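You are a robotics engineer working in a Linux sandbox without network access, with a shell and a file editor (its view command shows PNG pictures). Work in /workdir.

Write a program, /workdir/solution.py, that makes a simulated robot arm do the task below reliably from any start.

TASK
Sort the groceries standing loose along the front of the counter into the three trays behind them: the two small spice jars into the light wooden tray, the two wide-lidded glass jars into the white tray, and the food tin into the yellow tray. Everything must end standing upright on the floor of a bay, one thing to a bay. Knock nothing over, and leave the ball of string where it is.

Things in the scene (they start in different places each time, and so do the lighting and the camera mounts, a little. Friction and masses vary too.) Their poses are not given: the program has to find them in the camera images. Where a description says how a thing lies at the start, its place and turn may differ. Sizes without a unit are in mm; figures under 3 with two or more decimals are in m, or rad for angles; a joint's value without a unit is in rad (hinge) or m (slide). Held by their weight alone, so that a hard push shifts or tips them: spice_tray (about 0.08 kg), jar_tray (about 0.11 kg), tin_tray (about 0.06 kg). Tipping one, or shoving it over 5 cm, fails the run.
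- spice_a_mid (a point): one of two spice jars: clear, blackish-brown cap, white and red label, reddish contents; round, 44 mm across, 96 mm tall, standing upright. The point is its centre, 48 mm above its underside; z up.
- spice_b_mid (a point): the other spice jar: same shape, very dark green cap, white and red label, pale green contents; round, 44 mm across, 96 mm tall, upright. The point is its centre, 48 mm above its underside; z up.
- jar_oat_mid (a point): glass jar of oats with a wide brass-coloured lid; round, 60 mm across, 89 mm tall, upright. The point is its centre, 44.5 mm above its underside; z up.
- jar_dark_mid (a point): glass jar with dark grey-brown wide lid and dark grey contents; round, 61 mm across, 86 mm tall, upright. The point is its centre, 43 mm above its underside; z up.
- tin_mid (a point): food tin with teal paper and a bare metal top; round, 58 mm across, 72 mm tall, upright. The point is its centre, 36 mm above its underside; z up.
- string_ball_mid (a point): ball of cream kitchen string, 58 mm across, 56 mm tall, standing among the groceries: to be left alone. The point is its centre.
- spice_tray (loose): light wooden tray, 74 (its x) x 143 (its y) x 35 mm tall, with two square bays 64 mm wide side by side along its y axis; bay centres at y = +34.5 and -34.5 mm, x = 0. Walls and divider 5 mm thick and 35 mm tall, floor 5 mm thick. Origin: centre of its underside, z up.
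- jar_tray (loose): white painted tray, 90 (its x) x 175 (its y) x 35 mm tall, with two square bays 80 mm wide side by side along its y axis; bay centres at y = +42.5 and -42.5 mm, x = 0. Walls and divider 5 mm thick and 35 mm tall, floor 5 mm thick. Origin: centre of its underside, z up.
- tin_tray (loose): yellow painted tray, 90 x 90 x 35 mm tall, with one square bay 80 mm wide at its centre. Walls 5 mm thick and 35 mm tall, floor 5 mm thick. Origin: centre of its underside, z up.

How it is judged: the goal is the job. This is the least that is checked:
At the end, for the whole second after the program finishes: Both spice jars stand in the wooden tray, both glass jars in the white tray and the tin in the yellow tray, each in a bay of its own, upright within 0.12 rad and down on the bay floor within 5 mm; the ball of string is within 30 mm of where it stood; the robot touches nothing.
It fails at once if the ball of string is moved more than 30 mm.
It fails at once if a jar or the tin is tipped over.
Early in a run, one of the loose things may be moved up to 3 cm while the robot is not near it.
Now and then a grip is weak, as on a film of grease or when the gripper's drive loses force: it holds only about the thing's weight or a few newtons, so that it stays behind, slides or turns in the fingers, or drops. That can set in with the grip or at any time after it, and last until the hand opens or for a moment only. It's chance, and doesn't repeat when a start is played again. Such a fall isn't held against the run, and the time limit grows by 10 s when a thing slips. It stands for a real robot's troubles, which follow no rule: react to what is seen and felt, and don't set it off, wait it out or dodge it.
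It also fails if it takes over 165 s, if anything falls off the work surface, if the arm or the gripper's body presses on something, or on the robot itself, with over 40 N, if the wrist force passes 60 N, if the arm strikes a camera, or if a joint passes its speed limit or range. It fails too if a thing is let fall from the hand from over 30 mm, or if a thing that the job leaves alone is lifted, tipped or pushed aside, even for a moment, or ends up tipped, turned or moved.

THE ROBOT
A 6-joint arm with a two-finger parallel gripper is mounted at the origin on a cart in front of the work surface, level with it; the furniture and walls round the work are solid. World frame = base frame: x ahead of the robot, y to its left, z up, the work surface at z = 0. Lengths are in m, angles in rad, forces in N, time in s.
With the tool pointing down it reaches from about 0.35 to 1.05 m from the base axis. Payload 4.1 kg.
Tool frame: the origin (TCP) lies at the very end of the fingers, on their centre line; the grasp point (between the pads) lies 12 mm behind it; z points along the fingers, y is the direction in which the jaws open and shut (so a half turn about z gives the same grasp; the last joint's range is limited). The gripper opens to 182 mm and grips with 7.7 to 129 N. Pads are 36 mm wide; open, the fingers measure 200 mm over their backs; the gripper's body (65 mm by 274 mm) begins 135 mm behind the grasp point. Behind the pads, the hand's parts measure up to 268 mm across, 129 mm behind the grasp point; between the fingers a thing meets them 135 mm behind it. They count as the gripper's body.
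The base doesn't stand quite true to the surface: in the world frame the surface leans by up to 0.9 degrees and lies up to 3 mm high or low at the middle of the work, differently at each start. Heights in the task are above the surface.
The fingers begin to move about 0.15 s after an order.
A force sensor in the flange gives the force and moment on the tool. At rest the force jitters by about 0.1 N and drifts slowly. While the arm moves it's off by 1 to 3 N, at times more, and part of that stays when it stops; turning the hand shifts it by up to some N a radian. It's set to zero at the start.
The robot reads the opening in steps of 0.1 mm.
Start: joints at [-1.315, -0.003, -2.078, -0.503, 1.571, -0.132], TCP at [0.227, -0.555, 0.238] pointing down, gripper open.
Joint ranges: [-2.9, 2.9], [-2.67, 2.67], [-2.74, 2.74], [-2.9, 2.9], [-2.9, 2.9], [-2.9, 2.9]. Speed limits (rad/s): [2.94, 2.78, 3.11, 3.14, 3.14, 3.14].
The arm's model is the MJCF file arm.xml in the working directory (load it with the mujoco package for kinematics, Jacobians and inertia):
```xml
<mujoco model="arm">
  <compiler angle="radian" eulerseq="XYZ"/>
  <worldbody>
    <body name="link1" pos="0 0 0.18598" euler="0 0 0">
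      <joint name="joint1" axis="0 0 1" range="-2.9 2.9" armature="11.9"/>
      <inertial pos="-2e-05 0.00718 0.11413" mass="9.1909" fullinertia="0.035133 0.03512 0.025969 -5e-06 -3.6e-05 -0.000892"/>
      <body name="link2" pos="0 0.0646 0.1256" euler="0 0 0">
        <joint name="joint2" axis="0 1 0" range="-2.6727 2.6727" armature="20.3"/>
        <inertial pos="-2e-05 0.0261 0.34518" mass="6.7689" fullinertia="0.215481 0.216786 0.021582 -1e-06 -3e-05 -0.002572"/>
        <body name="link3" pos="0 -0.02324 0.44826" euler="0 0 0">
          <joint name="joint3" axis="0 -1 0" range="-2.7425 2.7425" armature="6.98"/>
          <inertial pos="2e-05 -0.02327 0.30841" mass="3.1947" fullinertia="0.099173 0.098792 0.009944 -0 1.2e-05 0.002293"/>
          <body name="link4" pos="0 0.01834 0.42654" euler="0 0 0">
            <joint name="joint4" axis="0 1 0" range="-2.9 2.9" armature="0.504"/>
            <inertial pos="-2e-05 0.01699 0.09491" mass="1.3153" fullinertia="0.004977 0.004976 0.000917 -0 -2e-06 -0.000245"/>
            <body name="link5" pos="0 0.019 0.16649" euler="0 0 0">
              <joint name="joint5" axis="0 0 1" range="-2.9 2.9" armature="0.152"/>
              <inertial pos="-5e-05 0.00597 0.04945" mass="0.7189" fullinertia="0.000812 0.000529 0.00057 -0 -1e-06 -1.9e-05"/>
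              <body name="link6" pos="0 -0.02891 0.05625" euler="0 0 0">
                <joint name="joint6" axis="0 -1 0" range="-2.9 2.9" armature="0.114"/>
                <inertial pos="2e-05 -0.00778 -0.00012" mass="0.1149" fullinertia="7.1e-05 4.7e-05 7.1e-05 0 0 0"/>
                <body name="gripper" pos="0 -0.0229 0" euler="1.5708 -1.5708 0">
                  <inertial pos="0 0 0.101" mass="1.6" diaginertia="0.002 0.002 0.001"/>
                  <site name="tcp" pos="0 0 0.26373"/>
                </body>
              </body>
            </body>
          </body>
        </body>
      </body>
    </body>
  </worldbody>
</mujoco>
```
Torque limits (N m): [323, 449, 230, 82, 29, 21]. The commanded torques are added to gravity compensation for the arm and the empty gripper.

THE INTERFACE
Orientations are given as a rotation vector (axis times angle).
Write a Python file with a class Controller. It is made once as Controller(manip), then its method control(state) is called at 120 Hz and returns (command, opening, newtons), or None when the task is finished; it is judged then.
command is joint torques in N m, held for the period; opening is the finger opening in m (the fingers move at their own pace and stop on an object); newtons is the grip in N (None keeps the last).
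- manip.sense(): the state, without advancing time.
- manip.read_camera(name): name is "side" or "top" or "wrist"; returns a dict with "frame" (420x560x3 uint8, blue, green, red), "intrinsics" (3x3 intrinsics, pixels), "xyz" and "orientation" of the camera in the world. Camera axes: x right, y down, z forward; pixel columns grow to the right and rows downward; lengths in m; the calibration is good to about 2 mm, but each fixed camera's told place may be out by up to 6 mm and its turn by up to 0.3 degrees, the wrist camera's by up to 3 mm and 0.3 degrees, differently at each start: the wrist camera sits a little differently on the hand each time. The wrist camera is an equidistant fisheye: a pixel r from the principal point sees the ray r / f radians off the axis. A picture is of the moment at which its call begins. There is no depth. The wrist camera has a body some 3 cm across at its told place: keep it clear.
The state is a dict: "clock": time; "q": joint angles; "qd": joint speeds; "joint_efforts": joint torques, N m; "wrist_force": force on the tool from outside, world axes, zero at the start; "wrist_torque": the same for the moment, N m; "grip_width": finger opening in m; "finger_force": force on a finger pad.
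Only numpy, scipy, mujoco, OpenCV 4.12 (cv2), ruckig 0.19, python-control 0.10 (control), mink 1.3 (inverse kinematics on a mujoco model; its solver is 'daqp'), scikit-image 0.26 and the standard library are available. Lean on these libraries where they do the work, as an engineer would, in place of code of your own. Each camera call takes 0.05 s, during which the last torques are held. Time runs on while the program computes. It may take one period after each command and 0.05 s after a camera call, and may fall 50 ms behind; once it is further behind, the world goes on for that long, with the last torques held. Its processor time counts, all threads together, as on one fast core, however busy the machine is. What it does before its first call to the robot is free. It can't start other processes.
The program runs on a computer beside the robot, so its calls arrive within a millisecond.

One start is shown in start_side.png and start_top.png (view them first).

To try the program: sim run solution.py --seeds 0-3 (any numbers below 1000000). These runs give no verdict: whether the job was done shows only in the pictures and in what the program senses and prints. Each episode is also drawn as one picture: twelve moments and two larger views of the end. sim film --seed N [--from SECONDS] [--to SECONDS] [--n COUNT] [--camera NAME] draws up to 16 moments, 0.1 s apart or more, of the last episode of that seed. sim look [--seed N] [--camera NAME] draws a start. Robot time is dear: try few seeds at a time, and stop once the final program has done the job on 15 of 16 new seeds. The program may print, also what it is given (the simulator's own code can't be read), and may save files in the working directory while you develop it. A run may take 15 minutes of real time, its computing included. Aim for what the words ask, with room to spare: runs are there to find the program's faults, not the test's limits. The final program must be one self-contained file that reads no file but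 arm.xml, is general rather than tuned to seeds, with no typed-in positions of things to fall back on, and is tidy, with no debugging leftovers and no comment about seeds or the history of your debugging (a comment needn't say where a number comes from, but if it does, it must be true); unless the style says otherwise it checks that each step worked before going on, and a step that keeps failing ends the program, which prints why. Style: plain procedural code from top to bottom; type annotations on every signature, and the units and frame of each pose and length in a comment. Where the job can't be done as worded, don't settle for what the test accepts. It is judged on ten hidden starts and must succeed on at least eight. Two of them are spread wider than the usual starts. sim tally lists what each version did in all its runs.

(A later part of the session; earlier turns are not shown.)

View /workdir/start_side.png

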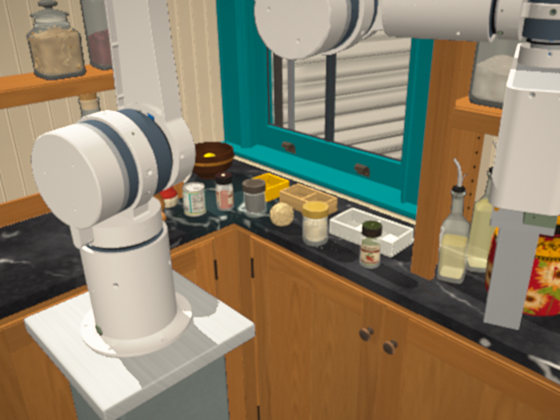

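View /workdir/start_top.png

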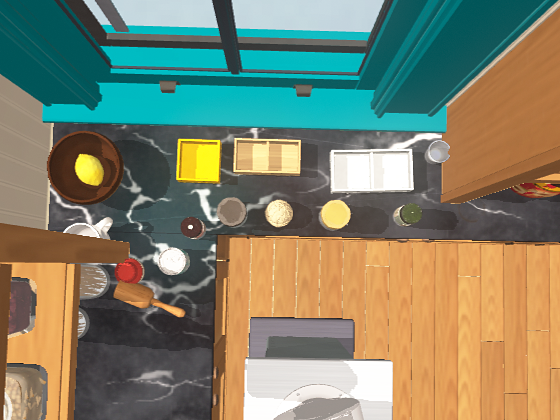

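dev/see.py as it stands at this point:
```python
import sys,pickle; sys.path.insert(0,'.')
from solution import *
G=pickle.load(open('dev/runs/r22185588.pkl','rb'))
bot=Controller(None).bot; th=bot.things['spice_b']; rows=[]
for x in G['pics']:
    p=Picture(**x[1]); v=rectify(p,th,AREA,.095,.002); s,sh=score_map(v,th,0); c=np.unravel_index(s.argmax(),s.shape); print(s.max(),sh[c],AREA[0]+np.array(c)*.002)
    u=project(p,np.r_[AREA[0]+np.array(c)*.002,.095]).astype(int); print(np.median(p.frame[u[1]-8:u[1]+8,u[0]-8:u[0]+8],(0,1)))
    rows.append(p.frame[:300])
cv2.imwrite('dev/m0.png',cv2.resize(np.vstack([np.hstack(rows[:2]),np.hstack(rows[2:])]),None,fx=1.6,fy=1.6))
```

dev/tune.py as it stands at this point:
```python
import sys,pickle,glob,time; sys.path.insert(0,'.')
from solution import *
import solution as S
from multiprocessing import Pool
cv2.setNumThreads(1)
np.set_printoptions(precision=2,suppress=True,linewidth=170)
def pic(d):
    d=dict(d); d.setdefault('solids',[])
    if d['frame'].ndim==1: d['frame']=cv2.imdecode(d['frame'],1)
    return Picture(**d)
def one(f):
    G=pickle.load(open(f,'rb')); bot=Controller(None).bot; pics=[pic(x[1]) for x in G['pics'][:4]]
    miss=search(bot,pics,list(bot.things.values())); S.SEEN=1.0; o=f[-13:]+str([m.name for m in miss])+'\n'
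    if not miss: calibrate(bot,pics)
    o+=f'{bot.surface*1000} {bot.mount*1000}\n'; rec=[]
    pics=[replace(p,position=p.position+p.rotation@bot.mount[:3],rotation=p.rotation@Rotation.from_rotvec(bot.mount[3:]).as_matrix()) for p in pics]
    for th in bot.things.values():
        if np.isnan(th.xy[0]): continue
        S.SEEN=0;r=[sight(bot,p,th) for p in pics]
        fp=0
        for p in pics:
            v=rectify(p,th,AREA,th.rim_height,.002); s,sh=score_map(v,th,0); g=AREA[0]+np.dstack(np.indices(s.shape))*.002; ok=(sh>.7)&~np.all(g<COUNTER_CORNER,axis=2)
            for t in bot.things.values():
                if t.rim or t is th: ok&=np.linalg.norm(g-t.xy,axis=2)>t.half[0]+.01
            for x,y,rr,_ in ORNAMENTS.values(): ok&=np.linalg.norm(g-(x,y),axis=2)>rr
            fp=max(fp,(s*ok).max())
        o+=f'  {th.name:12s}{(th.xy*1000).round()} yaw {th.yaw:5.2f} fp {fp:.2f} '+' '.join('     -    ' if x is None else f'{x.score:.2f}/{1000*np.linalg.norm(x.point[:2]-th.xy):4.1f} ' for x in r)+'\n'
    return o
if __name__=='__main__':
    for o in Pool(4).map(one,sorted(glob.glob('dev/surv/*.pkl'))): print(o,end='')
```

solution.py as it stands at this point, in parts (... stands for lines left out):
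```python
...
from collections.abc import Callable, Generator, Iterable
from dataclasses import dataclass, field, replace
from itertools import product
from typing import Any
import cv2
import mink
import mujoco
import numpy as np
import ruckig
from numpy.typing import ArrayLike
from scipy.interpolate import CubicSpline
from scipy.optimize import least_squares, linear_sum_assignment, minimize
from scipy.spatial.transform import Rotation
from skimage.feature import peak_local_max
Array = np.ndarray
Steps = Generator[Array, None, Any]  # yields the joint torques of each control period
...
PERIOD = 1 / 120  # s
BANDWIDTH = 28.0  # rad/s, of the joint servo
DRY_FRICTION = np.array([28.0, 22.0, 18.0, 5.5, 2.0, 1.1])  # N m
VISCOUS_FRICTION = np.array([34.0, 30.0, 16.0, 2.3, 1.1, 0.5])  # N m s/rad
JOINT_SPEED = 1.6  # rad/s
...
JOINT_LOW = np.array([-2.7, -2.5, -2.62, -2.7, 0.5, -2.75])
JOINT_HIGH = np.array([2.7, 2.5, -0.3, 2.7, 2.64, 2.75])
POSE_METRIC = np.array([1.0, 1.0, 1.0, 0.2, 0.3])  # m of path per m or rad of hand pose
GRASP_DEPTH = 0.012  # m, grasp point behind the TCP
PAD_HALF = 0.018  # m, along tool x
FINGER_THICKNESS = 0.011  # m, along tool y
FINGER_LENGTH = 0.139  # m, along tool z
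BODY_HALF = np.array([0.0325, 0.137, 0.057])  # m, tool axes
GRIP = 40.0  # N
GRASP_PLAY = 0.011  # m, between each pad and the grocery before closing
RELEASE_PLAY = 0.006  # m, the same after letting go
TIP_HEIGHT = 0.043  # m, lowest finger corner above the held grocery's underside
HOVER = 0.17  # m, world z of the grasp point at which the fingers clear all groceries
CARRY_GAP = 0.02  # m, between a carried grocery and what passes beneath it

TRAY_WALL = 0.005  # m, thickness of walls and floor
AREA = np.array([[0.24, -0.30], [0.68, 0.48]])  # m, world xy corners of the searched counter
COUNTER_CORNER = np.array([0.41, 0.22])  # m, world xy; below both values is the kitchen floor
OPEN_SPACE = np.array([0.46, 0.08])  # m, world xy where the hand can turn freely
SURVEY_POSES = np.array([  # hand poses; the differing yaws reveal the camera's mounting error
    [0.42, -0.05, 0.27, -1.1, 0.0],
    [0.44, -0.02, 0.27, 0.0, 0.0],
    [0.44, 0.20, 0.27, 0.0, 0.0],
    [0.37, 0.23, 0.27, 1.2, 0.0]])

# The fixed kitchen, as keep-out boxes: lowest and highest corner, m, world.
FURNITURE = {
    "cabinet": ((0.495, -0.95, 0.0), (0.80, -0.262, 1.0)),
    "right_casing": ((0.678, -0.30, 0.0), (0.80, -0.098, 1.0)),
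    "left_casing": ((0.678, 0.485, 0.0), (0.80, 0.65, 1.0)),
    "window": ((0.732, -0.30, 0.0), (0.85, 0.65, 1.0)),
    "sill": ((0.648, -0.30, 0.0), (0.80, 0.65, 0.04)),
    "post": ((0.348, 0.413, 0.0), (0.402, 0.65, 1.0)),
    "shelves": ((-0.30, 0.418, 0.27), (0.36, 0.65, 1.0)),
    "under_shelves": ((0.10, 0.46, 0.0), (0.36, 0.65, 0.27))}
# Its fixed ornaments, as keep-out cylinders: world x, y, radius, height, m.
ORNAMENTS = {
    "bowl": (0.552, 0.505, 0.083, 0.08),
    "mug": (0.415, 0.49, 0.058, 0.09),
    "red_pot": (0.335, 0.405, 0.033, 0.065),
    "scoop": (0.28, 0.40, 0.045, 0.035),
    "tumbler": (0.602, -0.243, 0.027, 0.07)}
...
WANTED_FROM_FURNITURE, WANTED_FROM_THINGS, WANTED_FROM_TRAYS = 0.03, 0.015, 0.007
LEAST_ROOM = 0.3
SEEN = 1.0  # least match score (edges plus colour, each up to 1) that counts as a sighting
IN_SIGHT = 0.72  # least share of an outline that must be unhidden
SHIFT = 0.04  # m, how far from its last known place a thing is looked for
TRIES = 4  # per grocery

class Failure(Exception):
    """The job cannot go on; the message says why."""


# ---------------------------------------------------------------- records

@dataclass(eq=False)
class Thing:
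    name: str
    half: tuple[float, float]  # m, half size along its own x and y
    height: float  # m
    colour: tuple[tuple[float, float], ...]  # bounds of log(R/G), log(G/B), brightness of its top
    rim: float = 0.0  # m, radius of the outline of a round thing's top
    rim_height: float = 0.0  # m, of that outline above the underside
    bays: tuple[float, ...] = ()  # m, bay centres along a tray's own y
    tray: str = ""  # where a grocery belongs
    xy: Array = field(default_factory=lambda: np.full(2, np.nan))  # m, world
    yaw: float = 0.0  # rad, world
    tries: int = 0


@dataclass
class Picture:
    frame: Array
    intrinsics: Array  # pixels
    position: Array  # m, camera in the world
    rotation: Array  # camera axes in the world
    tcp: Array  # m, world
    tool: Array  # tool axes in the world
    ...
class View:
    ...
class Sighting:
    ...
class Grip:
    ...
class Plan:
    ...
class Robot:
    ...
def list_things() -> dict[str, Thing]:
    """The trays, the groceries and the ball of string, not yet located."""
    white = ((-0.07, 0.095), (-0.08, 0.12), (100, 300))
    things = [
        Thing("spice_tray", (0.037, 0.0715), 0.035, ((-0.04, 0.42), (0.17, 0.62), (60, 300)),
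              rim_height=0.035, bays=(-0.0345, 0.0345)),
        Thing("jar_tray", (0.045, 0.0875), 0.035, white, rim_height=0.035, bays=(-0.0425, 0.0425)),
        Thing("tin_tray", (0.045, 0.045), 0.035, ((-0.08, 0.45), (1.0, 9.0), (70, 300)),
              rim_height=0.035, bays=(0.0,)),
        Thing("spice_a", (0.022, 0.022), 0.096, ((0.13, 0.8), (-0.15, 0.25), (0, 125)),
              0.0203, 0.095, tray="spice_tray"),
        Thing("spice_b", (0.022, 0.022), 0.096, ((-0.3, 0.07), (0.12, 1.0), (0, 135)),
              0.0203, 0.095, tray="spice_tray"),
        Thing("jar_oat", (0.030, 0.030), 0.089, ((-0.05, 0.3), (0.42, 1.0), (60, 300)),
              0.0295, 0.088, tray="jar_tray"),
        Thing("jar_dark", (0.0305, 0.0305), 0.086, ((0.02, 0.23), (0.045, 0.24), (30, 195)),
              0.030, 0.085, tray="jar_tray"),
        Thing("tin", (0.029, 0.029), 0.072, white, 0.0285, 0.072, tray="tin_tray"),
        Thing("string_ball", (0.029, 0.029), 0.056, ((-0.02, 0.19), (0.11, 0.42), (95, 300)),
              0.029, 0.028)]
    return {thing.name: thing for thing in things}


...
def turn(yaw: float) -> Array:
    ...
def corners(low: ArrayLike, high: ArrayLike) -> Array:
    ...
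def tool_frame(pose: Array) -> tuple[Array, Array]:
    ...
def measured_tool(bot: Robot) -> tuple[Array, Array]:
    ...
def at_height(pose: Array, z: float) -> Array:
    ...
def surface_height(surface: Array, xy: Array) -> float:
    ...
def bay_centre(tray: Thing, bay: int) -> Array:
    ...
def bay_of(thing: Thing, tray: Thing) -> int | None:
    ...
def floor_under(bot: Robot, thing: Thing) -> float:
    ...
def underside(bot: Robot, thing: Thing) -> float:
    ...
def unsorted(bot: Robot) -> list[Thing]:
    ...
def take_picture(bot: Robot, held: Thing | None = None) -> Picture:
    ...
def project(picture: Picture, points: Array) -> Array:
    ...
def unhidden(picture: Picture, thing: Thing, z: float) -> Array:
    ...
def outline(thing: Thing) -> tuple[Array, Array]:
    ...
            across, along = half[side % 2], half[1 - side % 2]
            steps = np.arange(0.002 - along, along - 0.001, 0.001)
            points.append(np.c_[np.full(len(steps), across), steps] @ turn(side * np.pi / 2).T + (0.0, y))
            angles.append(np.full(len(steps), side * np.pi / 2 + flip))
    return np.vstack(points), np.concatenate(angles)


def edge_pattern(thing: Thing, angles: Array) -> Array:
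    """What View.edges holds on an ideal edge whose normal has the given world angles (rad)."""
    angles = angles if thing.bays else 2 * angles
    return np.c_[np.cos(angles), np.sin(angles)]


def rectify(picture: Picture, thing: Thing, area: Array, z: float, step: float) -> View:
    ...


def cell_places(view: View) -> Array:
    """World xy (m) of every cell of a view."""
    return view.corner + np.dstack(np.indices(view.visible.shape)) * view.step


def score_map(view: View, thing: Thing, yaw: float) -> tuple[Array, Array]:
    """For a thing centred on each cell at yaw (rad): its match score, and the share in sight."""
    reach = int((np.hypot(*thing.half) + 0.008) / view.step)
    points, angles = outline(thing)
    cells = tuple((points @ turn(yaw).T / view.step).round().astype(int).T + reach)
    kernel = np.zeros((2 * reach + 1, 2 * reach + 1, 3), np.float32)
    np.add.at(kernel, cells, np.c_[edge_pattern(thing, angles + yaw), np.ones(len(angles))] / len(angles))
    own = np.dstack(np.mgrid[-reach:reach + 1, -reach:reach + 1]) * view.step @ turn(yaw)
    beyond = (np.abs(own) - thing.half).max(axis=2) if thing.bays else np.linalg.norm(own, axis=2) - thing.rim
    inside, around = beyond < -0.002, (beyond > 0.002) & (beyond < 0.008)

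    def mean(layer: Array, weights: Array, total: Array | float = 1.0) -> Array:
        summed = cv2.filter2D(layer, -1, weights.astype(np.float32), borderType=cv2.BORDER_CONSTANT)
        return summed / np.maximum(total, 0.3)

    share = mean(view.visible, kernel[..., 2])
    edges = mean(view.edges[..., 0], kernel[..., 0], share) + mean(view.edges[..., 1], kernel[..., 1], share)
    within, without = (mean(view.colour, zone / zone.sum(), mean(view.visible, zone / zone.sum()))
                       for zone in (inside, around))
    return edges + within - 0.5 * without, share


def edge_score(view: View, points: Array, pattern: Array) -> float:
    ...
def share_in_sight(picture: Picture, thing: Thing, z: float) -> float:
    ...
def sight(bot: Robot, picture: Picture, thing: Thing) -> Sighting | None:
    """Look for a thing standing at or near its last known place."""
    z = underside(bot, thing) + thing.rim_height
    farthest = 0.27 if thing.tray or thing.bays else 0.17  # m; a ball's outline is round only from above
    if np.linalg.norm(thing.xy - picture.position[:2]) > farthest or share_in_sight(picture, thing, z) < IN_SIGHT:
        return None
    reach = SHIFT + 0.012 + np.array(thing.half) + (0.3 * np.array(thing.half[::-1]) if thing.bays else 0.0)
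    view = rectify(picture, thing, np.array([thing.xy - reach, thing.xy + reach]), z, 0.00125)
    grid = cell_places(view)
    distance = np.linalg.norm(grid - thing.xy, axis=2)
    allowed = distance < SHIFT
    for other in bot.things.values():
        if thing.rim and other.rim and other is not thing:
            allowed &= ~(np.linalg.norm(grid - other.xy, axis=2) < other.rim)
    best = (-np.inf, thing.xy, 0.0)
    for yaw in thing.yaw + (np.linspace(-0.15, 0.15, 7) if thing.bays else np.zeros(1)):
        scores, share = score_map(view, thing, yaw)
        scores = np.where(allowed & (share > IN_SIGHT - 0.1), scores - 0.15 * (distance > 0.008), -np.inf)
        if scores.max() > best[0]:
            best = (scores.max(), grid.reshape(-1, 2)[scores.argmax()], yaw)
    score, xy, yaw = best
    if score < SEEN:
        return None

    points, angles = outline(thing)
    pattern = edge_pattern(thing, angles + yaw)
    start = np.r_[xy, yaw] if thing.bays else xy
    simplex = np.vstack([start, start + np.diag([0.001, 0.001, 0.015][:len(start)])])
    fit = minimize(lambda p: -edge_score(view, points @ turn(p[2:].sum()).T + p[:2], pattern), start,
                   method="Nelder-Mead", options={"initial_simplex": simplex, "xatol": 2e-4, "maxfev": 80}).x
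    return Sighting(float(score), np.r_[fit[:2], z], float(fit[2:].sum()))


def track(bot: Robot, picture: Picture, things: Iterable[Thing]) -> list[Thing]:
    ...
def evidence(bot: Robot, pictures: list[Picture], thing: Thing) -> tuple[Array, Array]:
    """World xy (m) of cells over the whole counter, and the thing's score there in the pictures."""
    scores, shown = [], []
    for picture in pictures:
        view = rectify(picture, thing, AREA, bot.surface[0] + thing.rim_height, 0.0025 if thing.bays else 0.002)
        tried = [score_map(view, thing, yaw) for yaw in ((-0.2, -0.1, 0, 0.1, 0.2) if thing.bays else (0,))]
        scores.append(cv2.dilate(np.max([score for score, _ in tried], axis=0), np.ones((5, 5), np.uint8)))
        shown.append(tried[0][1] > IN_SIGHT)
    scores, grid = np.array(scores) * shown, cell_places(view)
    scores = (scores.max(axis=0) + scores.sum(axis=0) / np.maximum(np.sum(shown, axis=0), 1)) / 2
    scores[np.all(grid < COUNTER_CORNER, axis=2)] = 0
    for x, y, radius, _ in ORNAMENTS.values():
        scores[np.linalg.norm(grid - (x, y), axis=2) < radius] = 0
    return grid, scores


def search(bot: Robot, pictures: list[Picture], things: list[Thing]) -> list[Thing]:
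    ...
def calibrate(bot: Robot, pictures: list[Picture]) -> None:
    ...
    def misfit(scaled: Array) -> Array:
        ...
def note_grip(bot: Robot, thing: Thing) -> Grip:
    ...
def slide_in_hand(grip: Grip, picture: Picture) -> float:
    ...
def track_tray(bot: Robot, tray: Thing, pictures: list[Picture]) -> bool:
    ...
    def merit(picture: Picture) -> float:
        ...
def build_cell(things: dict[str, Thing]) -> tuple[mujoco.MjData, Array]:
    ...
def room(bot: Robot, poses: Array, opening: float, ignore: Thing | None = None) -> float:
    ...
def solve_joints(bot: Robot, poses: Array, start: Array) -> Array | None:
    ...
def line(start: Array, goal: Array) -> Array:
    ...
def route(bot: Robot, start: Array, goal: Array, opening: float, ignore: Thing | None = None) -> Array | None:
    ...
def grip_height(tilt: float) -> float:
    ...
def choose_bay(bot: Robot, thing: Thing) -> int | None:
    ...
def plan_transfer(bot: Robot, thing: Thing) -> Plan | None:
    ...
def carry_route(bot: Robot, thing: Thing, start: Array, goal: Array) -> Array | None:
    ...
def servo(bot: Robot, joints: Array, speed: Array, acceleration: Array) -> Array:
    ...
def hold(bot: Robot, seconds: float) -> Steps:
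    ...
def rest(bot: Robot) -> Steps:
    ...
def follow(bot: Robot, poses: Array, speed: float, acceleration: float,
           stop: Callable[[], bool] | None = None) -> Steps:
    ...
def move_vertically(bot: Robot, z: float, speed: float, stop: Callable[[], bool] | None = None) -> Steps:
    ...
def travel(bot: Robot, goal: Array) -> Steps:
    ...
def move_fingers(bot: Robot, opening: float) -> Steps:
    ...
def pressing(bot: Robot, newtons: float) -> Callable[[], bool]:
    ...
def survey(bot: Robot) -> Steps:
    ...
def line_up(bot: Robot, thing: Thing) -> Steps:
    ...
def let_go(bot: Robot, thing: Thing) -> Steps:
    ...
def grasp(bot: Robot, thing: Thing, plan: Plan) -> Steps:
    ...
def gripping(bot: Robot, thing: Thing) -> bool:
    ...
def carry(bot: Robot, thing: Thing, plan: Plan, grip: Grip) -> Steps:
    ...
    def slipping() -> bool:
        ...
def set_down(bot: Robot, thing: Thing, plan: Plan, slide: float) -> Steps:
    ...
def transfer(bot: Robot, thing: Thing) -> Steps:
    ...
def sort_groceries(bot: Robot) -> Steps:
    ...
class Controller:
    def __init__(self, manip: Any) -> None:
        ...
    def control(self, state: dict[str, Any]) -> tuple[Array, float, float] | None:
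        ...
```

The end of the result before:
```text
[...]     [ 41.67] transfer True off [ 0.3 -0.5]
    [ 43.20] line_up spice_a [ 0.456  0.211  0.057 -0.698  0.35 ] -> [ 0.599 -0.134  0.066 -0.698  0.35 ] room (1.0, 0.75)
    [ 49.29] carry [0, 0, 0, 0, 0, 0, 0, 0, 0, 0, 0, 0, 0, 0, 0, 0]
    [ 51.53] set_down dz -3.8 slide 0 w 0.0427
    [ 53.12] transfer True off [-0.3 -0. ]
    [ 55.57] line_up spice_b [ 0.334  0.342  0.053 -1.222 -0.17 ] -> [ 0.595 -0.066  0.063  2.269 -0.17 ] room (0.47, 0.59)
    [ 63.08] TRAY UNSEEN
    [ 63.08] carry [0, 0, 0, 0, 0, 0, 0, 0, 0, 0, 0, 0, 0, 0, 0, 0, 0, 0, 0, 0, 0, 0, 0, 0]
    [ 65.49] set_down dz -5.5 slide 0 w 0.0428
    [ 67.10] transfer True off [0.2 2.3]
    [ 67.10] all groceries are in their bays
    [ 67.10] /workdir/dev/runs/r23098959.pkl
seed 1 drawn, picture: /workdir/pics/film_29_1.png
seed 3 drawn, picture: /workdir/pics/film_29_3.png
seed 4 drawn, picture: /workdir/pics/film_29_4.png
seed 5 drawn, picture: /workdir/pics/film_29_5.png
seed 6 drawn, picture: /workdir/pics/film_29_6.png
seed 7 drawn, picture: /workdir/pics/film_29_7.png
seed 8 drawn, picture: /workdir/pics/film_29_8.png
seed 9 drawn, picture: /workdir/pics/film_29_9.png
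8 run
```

```bash
cd /workdir; cat > dev/sv.py <<'E'
import sys; sys.path.insert(0,'dev')
from tune import *
def show(f,name,times):
    G=pickle.load(open(f'dev/runs/{f}.pkl','rb')); th=list_things()[name]; row=[]
    for t in times:
        sg=min([s for s in G['sg'] if s[1]==name and s[3]],key=lambda s:abs(s[0]-t)); 
        x=min(G['pics'],key=lambda x:abs(x[0]-sg[0])+(0 if True else 0)); p=pic(x[1]); sc,pt,yaw=sg[3]
        X,Y=np.meshgrid(np.arange(-.1,.1,.0006),np.arange(-.13,.13,.0006),indexing='ij'); u=project(p,np.dstack([X,Y,0*X])+pt).astype('f4')
        im=cv2.remap(p.frame,u,None,cv2.INTER_CUBIC); m=cv2.remap(unhidden(p,th,pt[2]),u,None,0); im[m==0]//=2
        for q in (outline(th)[0][::4]@turn(yaw).T+(.1,.13))/.0006: cv2.circle(im,(int(q[1]),int(q[0])),1,(255,0,255),-1)
        cv2.putText(im,f'{sg[0]:.1f} {sc:.2f} {pt[:2].round(3)}',(5,15),0,.5,(0,255,0)); row.append(im)
    return np.hstack(row)
if __name__=='__main__':
  cv2.imwrite('dev/m0.png',np.vstack([show('r23074613','spice_tray',[22.48,30.85,42.47,44.19]),np.hstack([show('r22868813','tin_tray',[32.77,52.32]),show('r23018318','tin_tray',[32.52,40.96])]),np.hstack([show('r22868813','spice_b',[43.26,48.78]),show('r22847122','jar_oat',[41.6,56.22])])]))
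E
python dev/sv.py
```

View /workdir/dev/m0.png

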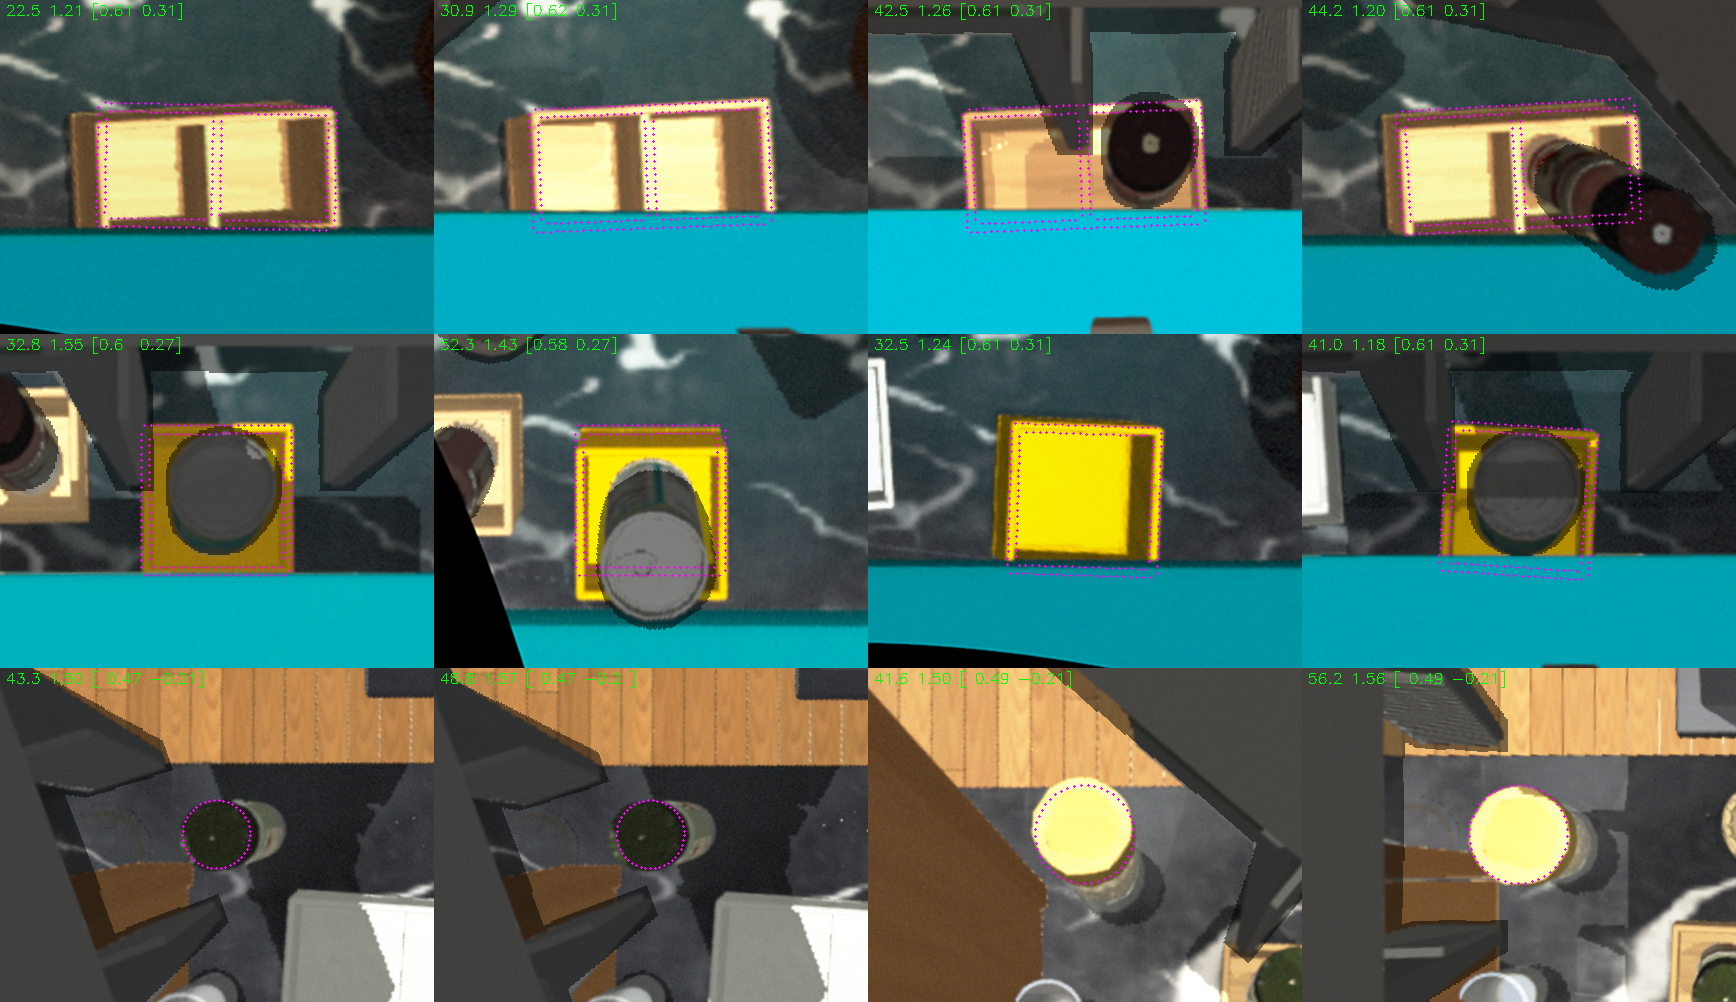

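```bash
cd /workdir; cat > dev/sig.py <<'E'
import sys; sys.path.insert(0,'dev')
from tune import *
for f in sorted(glob.glob('dev/runs/*.pkl')):
    G=pickle.load(open(f,'rb')); L=G['log']
    # sill edge
    o=[]
    for x in G['pics'][4:]:
        p=pic(x[1])
        if abs(p.position[0]-.647)<.012 and abs(p.tool[0,0])>.5:
            xs=np.arange(.62,.67,.0005); y=p.position[1]
            u=project(p,np.c_[xs,0*xs+y,0*xs+.045])[None].astype('f4'); c=cv2.remap(p.frame,u,None,1)[0].astype(int); t=(c[:,0]-c[:,2]>60)
            o.append(xs[t.argmax()].round(4))
    print(f,'sill',o[:6])
    for n,t0,t1,a in G['ev']:
        if n=='grasp':
            t2=min(e[2] for e in G['ev'] if e[0] in('set_down','transfer') and e[2]>t1)
            k=(L[:,0]>t1-.7)&(L[:,0]<t2); k&=L[:,15]<list_things()[a[0]].half[0]*2-.0149
            sl=[round(s[3]*1000) for s in G['sl'] if t0<s[0]<t2]
            if L[k,14].min()<35 or max(sl or [99])>3: print('   ',a,round(t1,1),'ff',L[k,14][::20].round(0),'w',(L[k,13][::40]*1000).round(1),sl)
E
python dev/sig.py
cat > dev/skirt.py <<'E'
import sys; sys.path.insert(0,'dev')
from tune import *
D={};ds=np.arange(0.004,.1,.002)
for f in sorted(glob.glob('dev/runs/*.pkl')):
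    G=pickle.load(open(f,'rb'))
    for x in G['pics'][4:]:
        if not any(e[0] in('line_up',) and abs(e[2]-x[0])<.02 for e in G['ev']): continue
        p=pic(x[1])
        for n,th in list_things().items():
            if not th.tray: continue
            th.xy=x[2][n][0]; z=surface_height(x[3],th.xy)+th.rim_height; d=p.position[:2]-th.xy
            if not .1<np.linalg.norm(d)<.25 or th.xy[0]>.52 or share_in_sight(p,th,z)<.95: continue
            v=rectify(p,th,np.array([th.xy-.09,th.xy+.09]),z,.001); pts,an=outline(th); k=pts@d/np.linalg.norm(d)>.5*th.rim; H=p.position[2]-z
            D.setdefault(n,[]).append([edge_score(v,p.position[:2]+(pts[k]+th.xy-p.position[:2])*H/(H+s),edge_pattern(th,an[k])) for s in ds])
print((ds*1000).round().astype(int))
for n in D: print(n,len(D[n]),(np.mean(D[n],0)*100).round().astype(int))
E
python dev/skirt.py
```

```text
dev/runs/r22817642.pkl sill []
dev/runs/r22847122.pkl sill [np.float64(0.643), np.float64(0.6425), np.float64(0.643), np.float64(0.6425), np.float64(0.6425), np.float64(0.6425)]
dev/runs/r22856569.pkl sill []
    ['spice_a'] 25.5 ff [40.  4.  3. 40. 40. 40. 40. 40. 40. 40. 40. 40. 40. 40. 40. 40. 40. 40. 40. 40. 40.] w [42.5 42.  41.7 41.7 41.7 41.7 41.7 41.7 41.7 41.7 41.7] [0, 0, 0, 0, 0, 0, 0, 2, 2, 0]
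    ['jar_dark'] 47.0 ff [39. 40. 40. 40.] w [57.3 57.2] [10]
dev/runs/r22868813.pkl sill [np.float64(0.6425), np.float64(0.643)]
    ['jar_dark'] 38.2 ff [7. 7. 7. 7. 7.] w [58.  58.  57.5] [14]
    ['spice_b'] 47.1 ff [5. 5. 5. 5. 5.] w [42.4 41.9 41.9] [12]
dev/runs/r23001484.pkl sill [np.float64(0.644), np.float64(0.644), np.float64(0.644), np.float64(0.644), np.float64(0.6435), np.float64(0.6435)]
    ['jar_oat'] 27.1 ff [14. 14. 15. 14. 14.] w [57.8 57.8 57.9] [8]
    ['spice_b'] 55.1 ff [40. 40. 40. 40. 40. 40. 40. 40. 40. 40. 40. 40. 40. 40. 40. 40. 40. 40. 40. 13. 40. 40. 40. 40. 40. 40. 40. 40. 40.] w [41.8 41.8 41.8 41.8 41.8 41.8 41.8 41.8 41.8 41.8 41.7 41.7 41.7 41.7 41.7] [0, 0, 0, 0, 0, 0, 0, 0, 0, 0, 0, 0, 0, 0, 0, 0]
dev/runs/r23018318.pkl sill [np.float64(0.643)]
dev/runs/r23074613.pkl sill [np.float64(0.6435), np.float64(0.6435), np.float64(0.643), np.float64(0.644), np.float64(0.643)]
    ['jar_oat'] 47.3 ff [40. 40. 40. 40. 40. 40. 40. 40. 40. 40. 40. 40. 41. 41. 41. 41. 41. 41. 41. 41. 41. 41. 41. 41. 41. 41. 41.] w [57.7 57.7 57.7 57.7 57.7 57.7 57.2 57.2 57.2 57.2 57.2 57.2 57.2 57.2] [0, 0, 0, 0, 0, 0, 0, 0, 0, 4, 6, 6, 4]
dev/runs/r23098959.pkl sill [np.float64(0.644), np.float64(0.644)]
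[ 4  6  8 10 12 14 16 18 20 22 24 26 28 30 32 34 36 38 40 42 44 46 48 50 52 54 56 58 60 62 64 66 68 70 72 74 76 78 80 82 84 86 88 90 92 94 96 98]
jar_dark 6 [74 50 37 45 61 74 80 76 67 58 56 46 36 29 25 25 26 29 32 34 33 36 39 39 37 37 39 41 42 40 43 49 58 64 67 68 64 55 49 51 52 45 35 25 17 14 13 14]
spice_b 7 [69 64 52 43 46 58 70 79 85 89 90 88 80 69 63 60 57 56 51 44 43 49 54 54 51 43 34 31 35 38 39 38 36 31 25 26 34 46 56 62 66 70 73 75 76 75 74 71]
spice_a 4 [58 41 32 38 46 57 74 88 94 95 95 93 84 70 65 66 64 60 59 58 63 68 71 70 65 60 53 51 50 42 30 19 17 24 35 43 48 50 54 57 61 66 70 71 70 69 68 66]
jar_oat 4 [86 76 66 55 58 75 84 86 85 76 59 43 46 56 61 61 58 53 46 43 43 46 49 50 52 56 60 60 63 68 68 64 59 54 52 54 59 63 64 64 60 54 48 43 40 36 31 25]
tin 4 [95 91 83 74 60 50 57 57 44 25 19 18 17 18 20 22 26 33 40 45 45 42 38 35 36 40 49 59 65 65 57 44 42 60 74 77 76 69 54 37 25 18 14 13 13 14 15 16]
```

```bash
cd /workdir; python - <<'E'
s=open('solution.py').read()
def rep(a,b):
    global s
    assert a in s,a
    s=s.replace(a,b)
def between(a,b,new):
    global s
    i=s.index(a); j=s.index(b,i); s=s[:i]+new+s[j:]
between('@dataclass(eq=False)','@dataclass\nclass Picture','''@dataclass(eq=False)
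class Thing:
    name: str
    half: tuple[float, float]  # m, half size along its own x and y
    height: float  # m
    rim: float  # m, radius of a round thing's outline from above; 0 for a tray
    rim_height: float  # m, of that outline above the underside
    skirt: float  # m, from that outline down to the lower edge of the lid or wall
    colour: tuple[tuple[float, float], ...]  # bounds of log(R/G), log(G/B), brightness of its top
    bays: tuple[float, ...] = ()  # m, bay centres along a tray's own y
    tray: str = ""  # where a grocery belongs
    xy: Array = field(default_factory=lambda: np.full(2, np.nan))  # m, world; NaN if unknown
    yaw: float = 0.0  # rad, world
    tries: int = 0


''')
between('    white = (','    return {thing.name','''    white = ((-0.07, 0.095), (-0.08, 0.12), (100, 300))
    wood = ((-0.04, 0.42), (0.17, 0.62), (60, 300))
    yellow = ((-0.08, 0.45), (1.0, 9.0), (70, 300))
    brown = ((0.13, 0.8), (-0.15, 0.25), (0, 125))
    green = ((-0.3, 0.07), (0.12, 1.0), (0, 135))
    brass = ((-0.05, 0.3), (0.42, 1.0), (60, 300))
    grey = ((0.02, 0.23), (0.045, 0.24), (30, 195))
    cream = ((-0.02, 0.19), (0.11, 0.42), (95, 300))
    things = [
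        Thing("spice_tray", (0.037, 0.0715), TRAY_HEIGHT, 0.0, TRAY_HEIGHT, TRAY_HEIGHT, wood, (-0.0345, 0.0345)),
        Thing("jar_tray", (0.045, 0.0875), TRAY_HEIGHT, 0.0, TRAY_HEIGHT, TRAY_HEIGHT, white, (-0.0425, 0.0425)),
        Thing("tin_tray", (0.045, 0.045), TRAY_HEIGHT, 0.0, TRAY_HEIGHT, TRAY_HEIGHT, yellow, (0.0,)),
        Thing("spice_a", (0.022, 0.022), 0.096, 0.0203, 0.095, 0.023, brown, tray="spice_tray"),
        Thing("spice_b", (0.022, 0.022), 0.096, 0.0203, 0.095, 0.023, green, tray="spice_tray"),
        Thing("jar_oat", (0.030, 0.030), 0.089, 0.0292, 0.088, 0.018, brass, tray="jar_tray"),
        Thing("jar_dark", (0.0305, 0.0305), 0.086, 0.0295, 0.085, 0.016, grey, tray="jar_tray"),
        Thing("tin", (0.029, 0.029), 0.072, 0.0285, 0.072, 0.072, white, tray="tin_tray"),
        Thing("string_ball", (0.029, 0.029), 0.056, 0.029, 0.028, 0.0, cream)]
''')
rep('''TRAY_WALL = 0.005''','''TRAY_HEIGHT = 0.035  # m
TRAY_WALL = 0.005''')
rep('''OPEN_SPACE =''','''SILL_X = 0.642  # m, world x of the window sill's front edge, which overhangs the counter
OPEN_SPACE =''')
rep('''((0.648, -0.30, 0.0), (0.80, 0.65, 0.04))''','''((SILL_X, -0.30, 0.0), (0.80, 0.65, 0.055))''')
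rep('''def edge_pattern(''','''def outline_in_view(thing: Thing, yaw: float, eye: Array) -> tuple[Array, Array]:
    """The outline at yaw (rad), with the part of the skirt's lower edge that shows from eye.

    Eye and points are in m, in world axes, from the centre of the top; the points lie in its plane.
    """
    points, angles = outline(thing)
    outer = np.any(np.abs(points) > np.subtract(thing.half, 1e-6), axis=1) if thing.bays else True
    points, angles = points @ turn(yaw).T, angles + yaw
    outward = np.c_[np.cos(angles), np.sin(angles)] * (-1 if thing.bays else 1)
    offset = (eye[:2] - points) * thing.skirt / (eye[2] + thing.skirt)
    shows = outer & ((offset * outward).sum(axis=1) > 0.002)
    return np.vstack([points, (points + offset)[shows]]), np.r_[angles, angles[shows]]


def edge_pattern(''')
rep('''+ 0.025
    else:''','''+ 0.025
        edges[x > SILL_X - 0.003] = 0
    else:''')
rep('''def score_map(view: View, thing: Thing, yaw: float) -> tuple[Array, Array]:
    """For a thing centred on each cell at yaw (rad): its match score, and the share in sight."""
    reach = int((np.hypot(*thing.half) + 0.008) / view.step)
    points, angles = outline(thing)
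    cells = tuple((points @ turn(yaw).T / view.step).round().astype(int).T + reach)
''','''def score_map(view: View, thing: Thing, yaw: float, eye: Array) -> tuple[Array, Array]:
    """For a thing centred on each cell: its match score, and the share of its outline in sight.

    Its yaw is in rad; eye is the camera's place from its top, in m and world axes.
    """
    points, angles = outline_in_view(thing, yaw, eye)
    reach = int((np.abs(points).max() + 0.01) / view.step)
    cells = tuple((points / view.step).round().astype(int).T + reach)
''')
rep("edge_pattern(thing, angles + yaw), np.ones","edge_pattern(thing, angles), np.ones")
between('    own = np.dstack','\n    def mean(','''    top, whole = np.zeros((2, *kernel.shape[:2]), np.uint8)
    for shape, count in ((top, len(outline(thing)[0])), (whole, len(points))):
        cv2.fillConvexPoly(shape, cv2.convexHull(np.c_[cells[1], cells[0]][:count].astype(np.int32)), 1)
    beyond = cv2.distanceTransform(1 - whole, cv2.DIST_L2, 3) * view.step
    inside = cv2.distanceTransform(top, cv2.DIST_L2, 3) * view.step > 0.003
    around = (beyond > 0.0015) & (beyond < 0.008)
''')
rep('''    best = (-np.inf, thing.xy, 0.0)
''','''    eye, best = picture.position - np.r_[thing.xy, z], (-np.inf, thing.xy, 0.0)
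''')
rep("scores, share = score_map(view, thing, yaw)","scores, share = score_map(view, thing, yaw, eye)")
rep('''    points, angles = outline(thing)
    pattern = edge_pattern(thing, angles + yaw)
    start = np.r_[xy, yaw] if thing.bays else xy
''','''    points, angles = outline_in_view(thing, yaw, picture.position - np.r_[xy, z])
    pattern = edge_pattern(thing, angles)
    start = np.r_[xy, 0.0] if thing.bays else xy
''')
rep("float(fit[2:].sum()))","float(yaw + fit[2:].sum()))")
rep("reach = SHIFT + 0.012 +","reach = SHIFT + 0.02 +")
rep('''        tried = [score_map(view, thing, yaw) for yaw in ((-0.2, -0.1, 0, 0.1, 0.2) if thing.bays else (0,))]
''','''        tried = [score_map(view, thing, yaw, np.array([0.0, 0.0, 1.0]))
                 for yaw in ((-0.2, -0.1, 0.0, 0.1, 0.2) if thing.bays else (0.0,))]
''')
open('solution.py','w').write(s)
s=open('dev/tune.py').read()
rep("score_map(v,th,0)","score_map(v,th,0,np.array([0,0,1.]))")
open('dev/tune.py','w').write(s)
E
cat > dev/replay.py <<'E'
import sys; sys.path.insert(0,'dev')
from tune import *
def one(f):
    G=pickle.load(open(f,'rb')); bot=Controller(None).bot; pics=[pic(x[1]) for x in G['pics'][:4]]; L=G['log']
    t=time.process_time(); search(bot,pics,list(bot.things.values())); t1=time.process_time(); calibrate(bot,pics); t2=time.process_time()
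    o=f'{f[-13:]} {bot.surface*1000} {bot.mount*1000} t {t1-t:.1f} {t2-t1:.1f}\n   dz '
    for n,t0,t1,a in G['ev']:
        if n=='grasp': A=L[np.searchsorted(L[:,0],t1)-1,16:19]-(0,0,.012)
        if n=='set_down':
            B=L[np.searchsorted(L[:,0],t1-1e-3),16:19]; o+=f' {1000*(B[2]-A[2]-.005-surface_height(bot.surface,B[:2])+surface_height(bot.surface,A[:2])):.1f}'
    # all later sightings against the calibrated places
    err={}
    x0=G['pics'][4]; start={n:(t.xy.copy(),t.yaw) for n,t in bot.things.items()}
    for x in G['pics'][4::3]:
        p=pic(x[1])
        if np.linalg.norm(p.tcp[2])<.15 and not any(e[0]=='carry' and e[1]<x[0]<e[2] for e in G['ev']): continue
        for n,th in bot.things.items():
            if th.bays:
                r=sight(bot,p,th)
                if r: err.setdefault(n,[]).append((1000*np.linalg.norm(r.point[:2]-th.xy),r.score))
    for n,e in err.items(): e=np.array(e); o+=f'\n   {n} {bot.things[n].xy.round(3)} n={len(e)} med {np.median(e[:,0]):.1f} worst {e[np.argsort(-e[:,0])[:3]].ravel()} minscore {e[:,1].min():.2f}'
    return o
if __name__=='__main__':
    for o in Pool(4).map(one,sorted(glob.glob('dev/runs/*.pkl'))): print(o)
E
OMP_NUM_THREADS=1 python dev/replay.py
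```

```text
r22817642.pkl [ -0.22 -13.19  -6.88] [ 2.57 -0.65 -0.23  0.69 -0.33  0.37] t 3.2 1.6
   dz  -0.1 -0.5 -0.8 -0.8 1.4
   spice_tray [0.56 0.14] n=7 med 0.9 worst [1.3  1.72 1.26 1.72 1.21 1.73] minscore 1.53
   tin_tray [0.53 0.3 ] n=4 med 1.0 worst [1.06 1.63 1.   1.65 0.96 1.6 ] minscore 1.60
   jar_tray [ 0.59 -0.1 ] n=4 med 0.6 worst [0.88 1.45 0.67 1.65 0.51 1.68] minscore 1.45
r22847122.pkl [-1.56  1.35  7.81] [ 0.16  2.85 -0.28 -1.41 -1.68 -0.14] t 3.0 1.6
   dz  -0.2 -0.2 -1.6 -2.4 2.0
   spice_tray [ 0.58 -0.06] n=8 med 1.0 worst [1.87 1.68 1.66 1.65 1.47 1.56] minscore 1.49
   tin_tray [0.59 0.11] n=12 med 0.4 worst [2.39 1.56 1.17 1.63 0.9  1.63] minscore 1.52
   jar_tray [0.56 0.29] n=10 med 0.9 worst [1.62 1.83 1.25 1.72 1.08 1.75] minscore 1.59
r22856569.pkl [-1.15 -1.16  1.62] [ 0.8   0.64 -0.38 -0.5  -0.37  5.38] t 2.9 1.3
   dz  -1.2 0.7 -0.3 -0.9 -1.5
   spice_tray [0.55 0.34] n=6 med 1.0 worst [1.47 1.6  1.38 1.61 1.3  1.7 ] minscore 1.60
   jar_tray [0.57 0.07] n=5 med 1.2 worst [1.32 1.65 1.23 1.6  1.23 1.69] minscore 1.60
   tin_tray [ 0.58 -0.1 ] n=6 med 1.5 worst [2.41 1.37 2.1  1.49 1.53 1.43] minscore 1.37
r22868813.pkl [-2.01  7.34  5.53] [ 0.74  0.42 -0.76  0.9   0.98  2.56] t 3.0 1.4
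   dz  1.0 0.8 1.8 0.9 0.3
   spice_tray [0.57 0.11] n=15 med 0.9 worst [2.43 1.58 1.77 1.57 1.18 1.68] minscore 1.55
   tin_tray [0.6  0.27] n=9 med 1.9 worst [2.26 1.6  2.24 1.65 2.22 1.61] minscore 1.44
   jar_tray [ 0.57 -0.09] n=9 med 0.4 worst [1.31 1.53 1.13 1.54 0.68 1.61] minscore 1.47
r23001484.pkl [ 3.05 -4.29  7.23] [-0.72  0.04  1.21 -0.03  0.63  3.75] t 2.9 1.5
   dz  -1.0 -1.4 -1.8 4.6 -1.7
   spice_tray [ 0.57 -0.06] n=14 med 1.5 worst [1.99 1.53 1.92 1.74 1.89 1.54] minscore 1.50
   jar_tray [0.59 0.28] n=12 med 1.2 worst [3.   1.58 2.42 1.76 1.38 1.53] minscore 1.33
   tin_tray [0.57 0.1 ] n=13 med 0.8 worst [2.58 1.47 2.58 1.48 2.1  1.51] minscore 1.47
r23018318.pkl [  1.   -11.45   9.49] [ 1.02  0.09  0.47  0.45 -1.48  4.32] t 3.0 1.4
   dz  2.6 1.7 3.1 2.7 1.6
   spice_tray [ 0.59 -0.1 ] n=6 med 1.1 worst [2.15 1.55 1.22 1.77 1.15 1.6 ] minscore 1.55
   jar_tray [0.57 0.1 ] n=7 med 1.3 worst [2.02 1.55 2.02 1.55 1.53 1.57] minscore 1.55
   tin_tray [0.61 0.31] n=2 med 1.6 worst [1.85 1.27 1.44 1.26] minscore 1.26
r23074613.pkl [ 0.1   2.31 -1.08] [ 0.31  0.02  0.04 -0.64  0.53 -0.92] t 3.0 1.1
   dz  -1.0 -1.0 -2.2 5.1 -1.5
   jar_tray [ 0.56 -0.08] n=9 med 1.4 worst [2.53 1.14 1.81 1.15 1.62 1.2 ] minscore 1.14
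   tin_tray [0.57 0.08] n=11 med 1.6 worst [3.5  1.17 2.11 1.84 2.04 1.5 ] minscore 1.17
r23098959.pkl [-0.54 -4.76 -9.95] [-0.51  1.13 -0.03 -0.44 -0.87  2.87] t 3.1 1.3
   dz  -0.4 -1.1 0.1 -2.6 -3.2
   spice_tray [ 0.6 -0.1] n=11 med 1.1 worst [1.84 1.75 1.5  1.73 1.33 1.66] minscore 1.62
   jar_tray [0.57 0.1 ] n=9 med 1.3 worst [2.08 1.71 1.94 1.71 1.69 1.7 ] minscore 1.61
   tin_tray [0.55 0.28] n=12 med 0.9 worst [1.45 1.73 1.26 1.64 1.19 1.16] minscore 1.16
```

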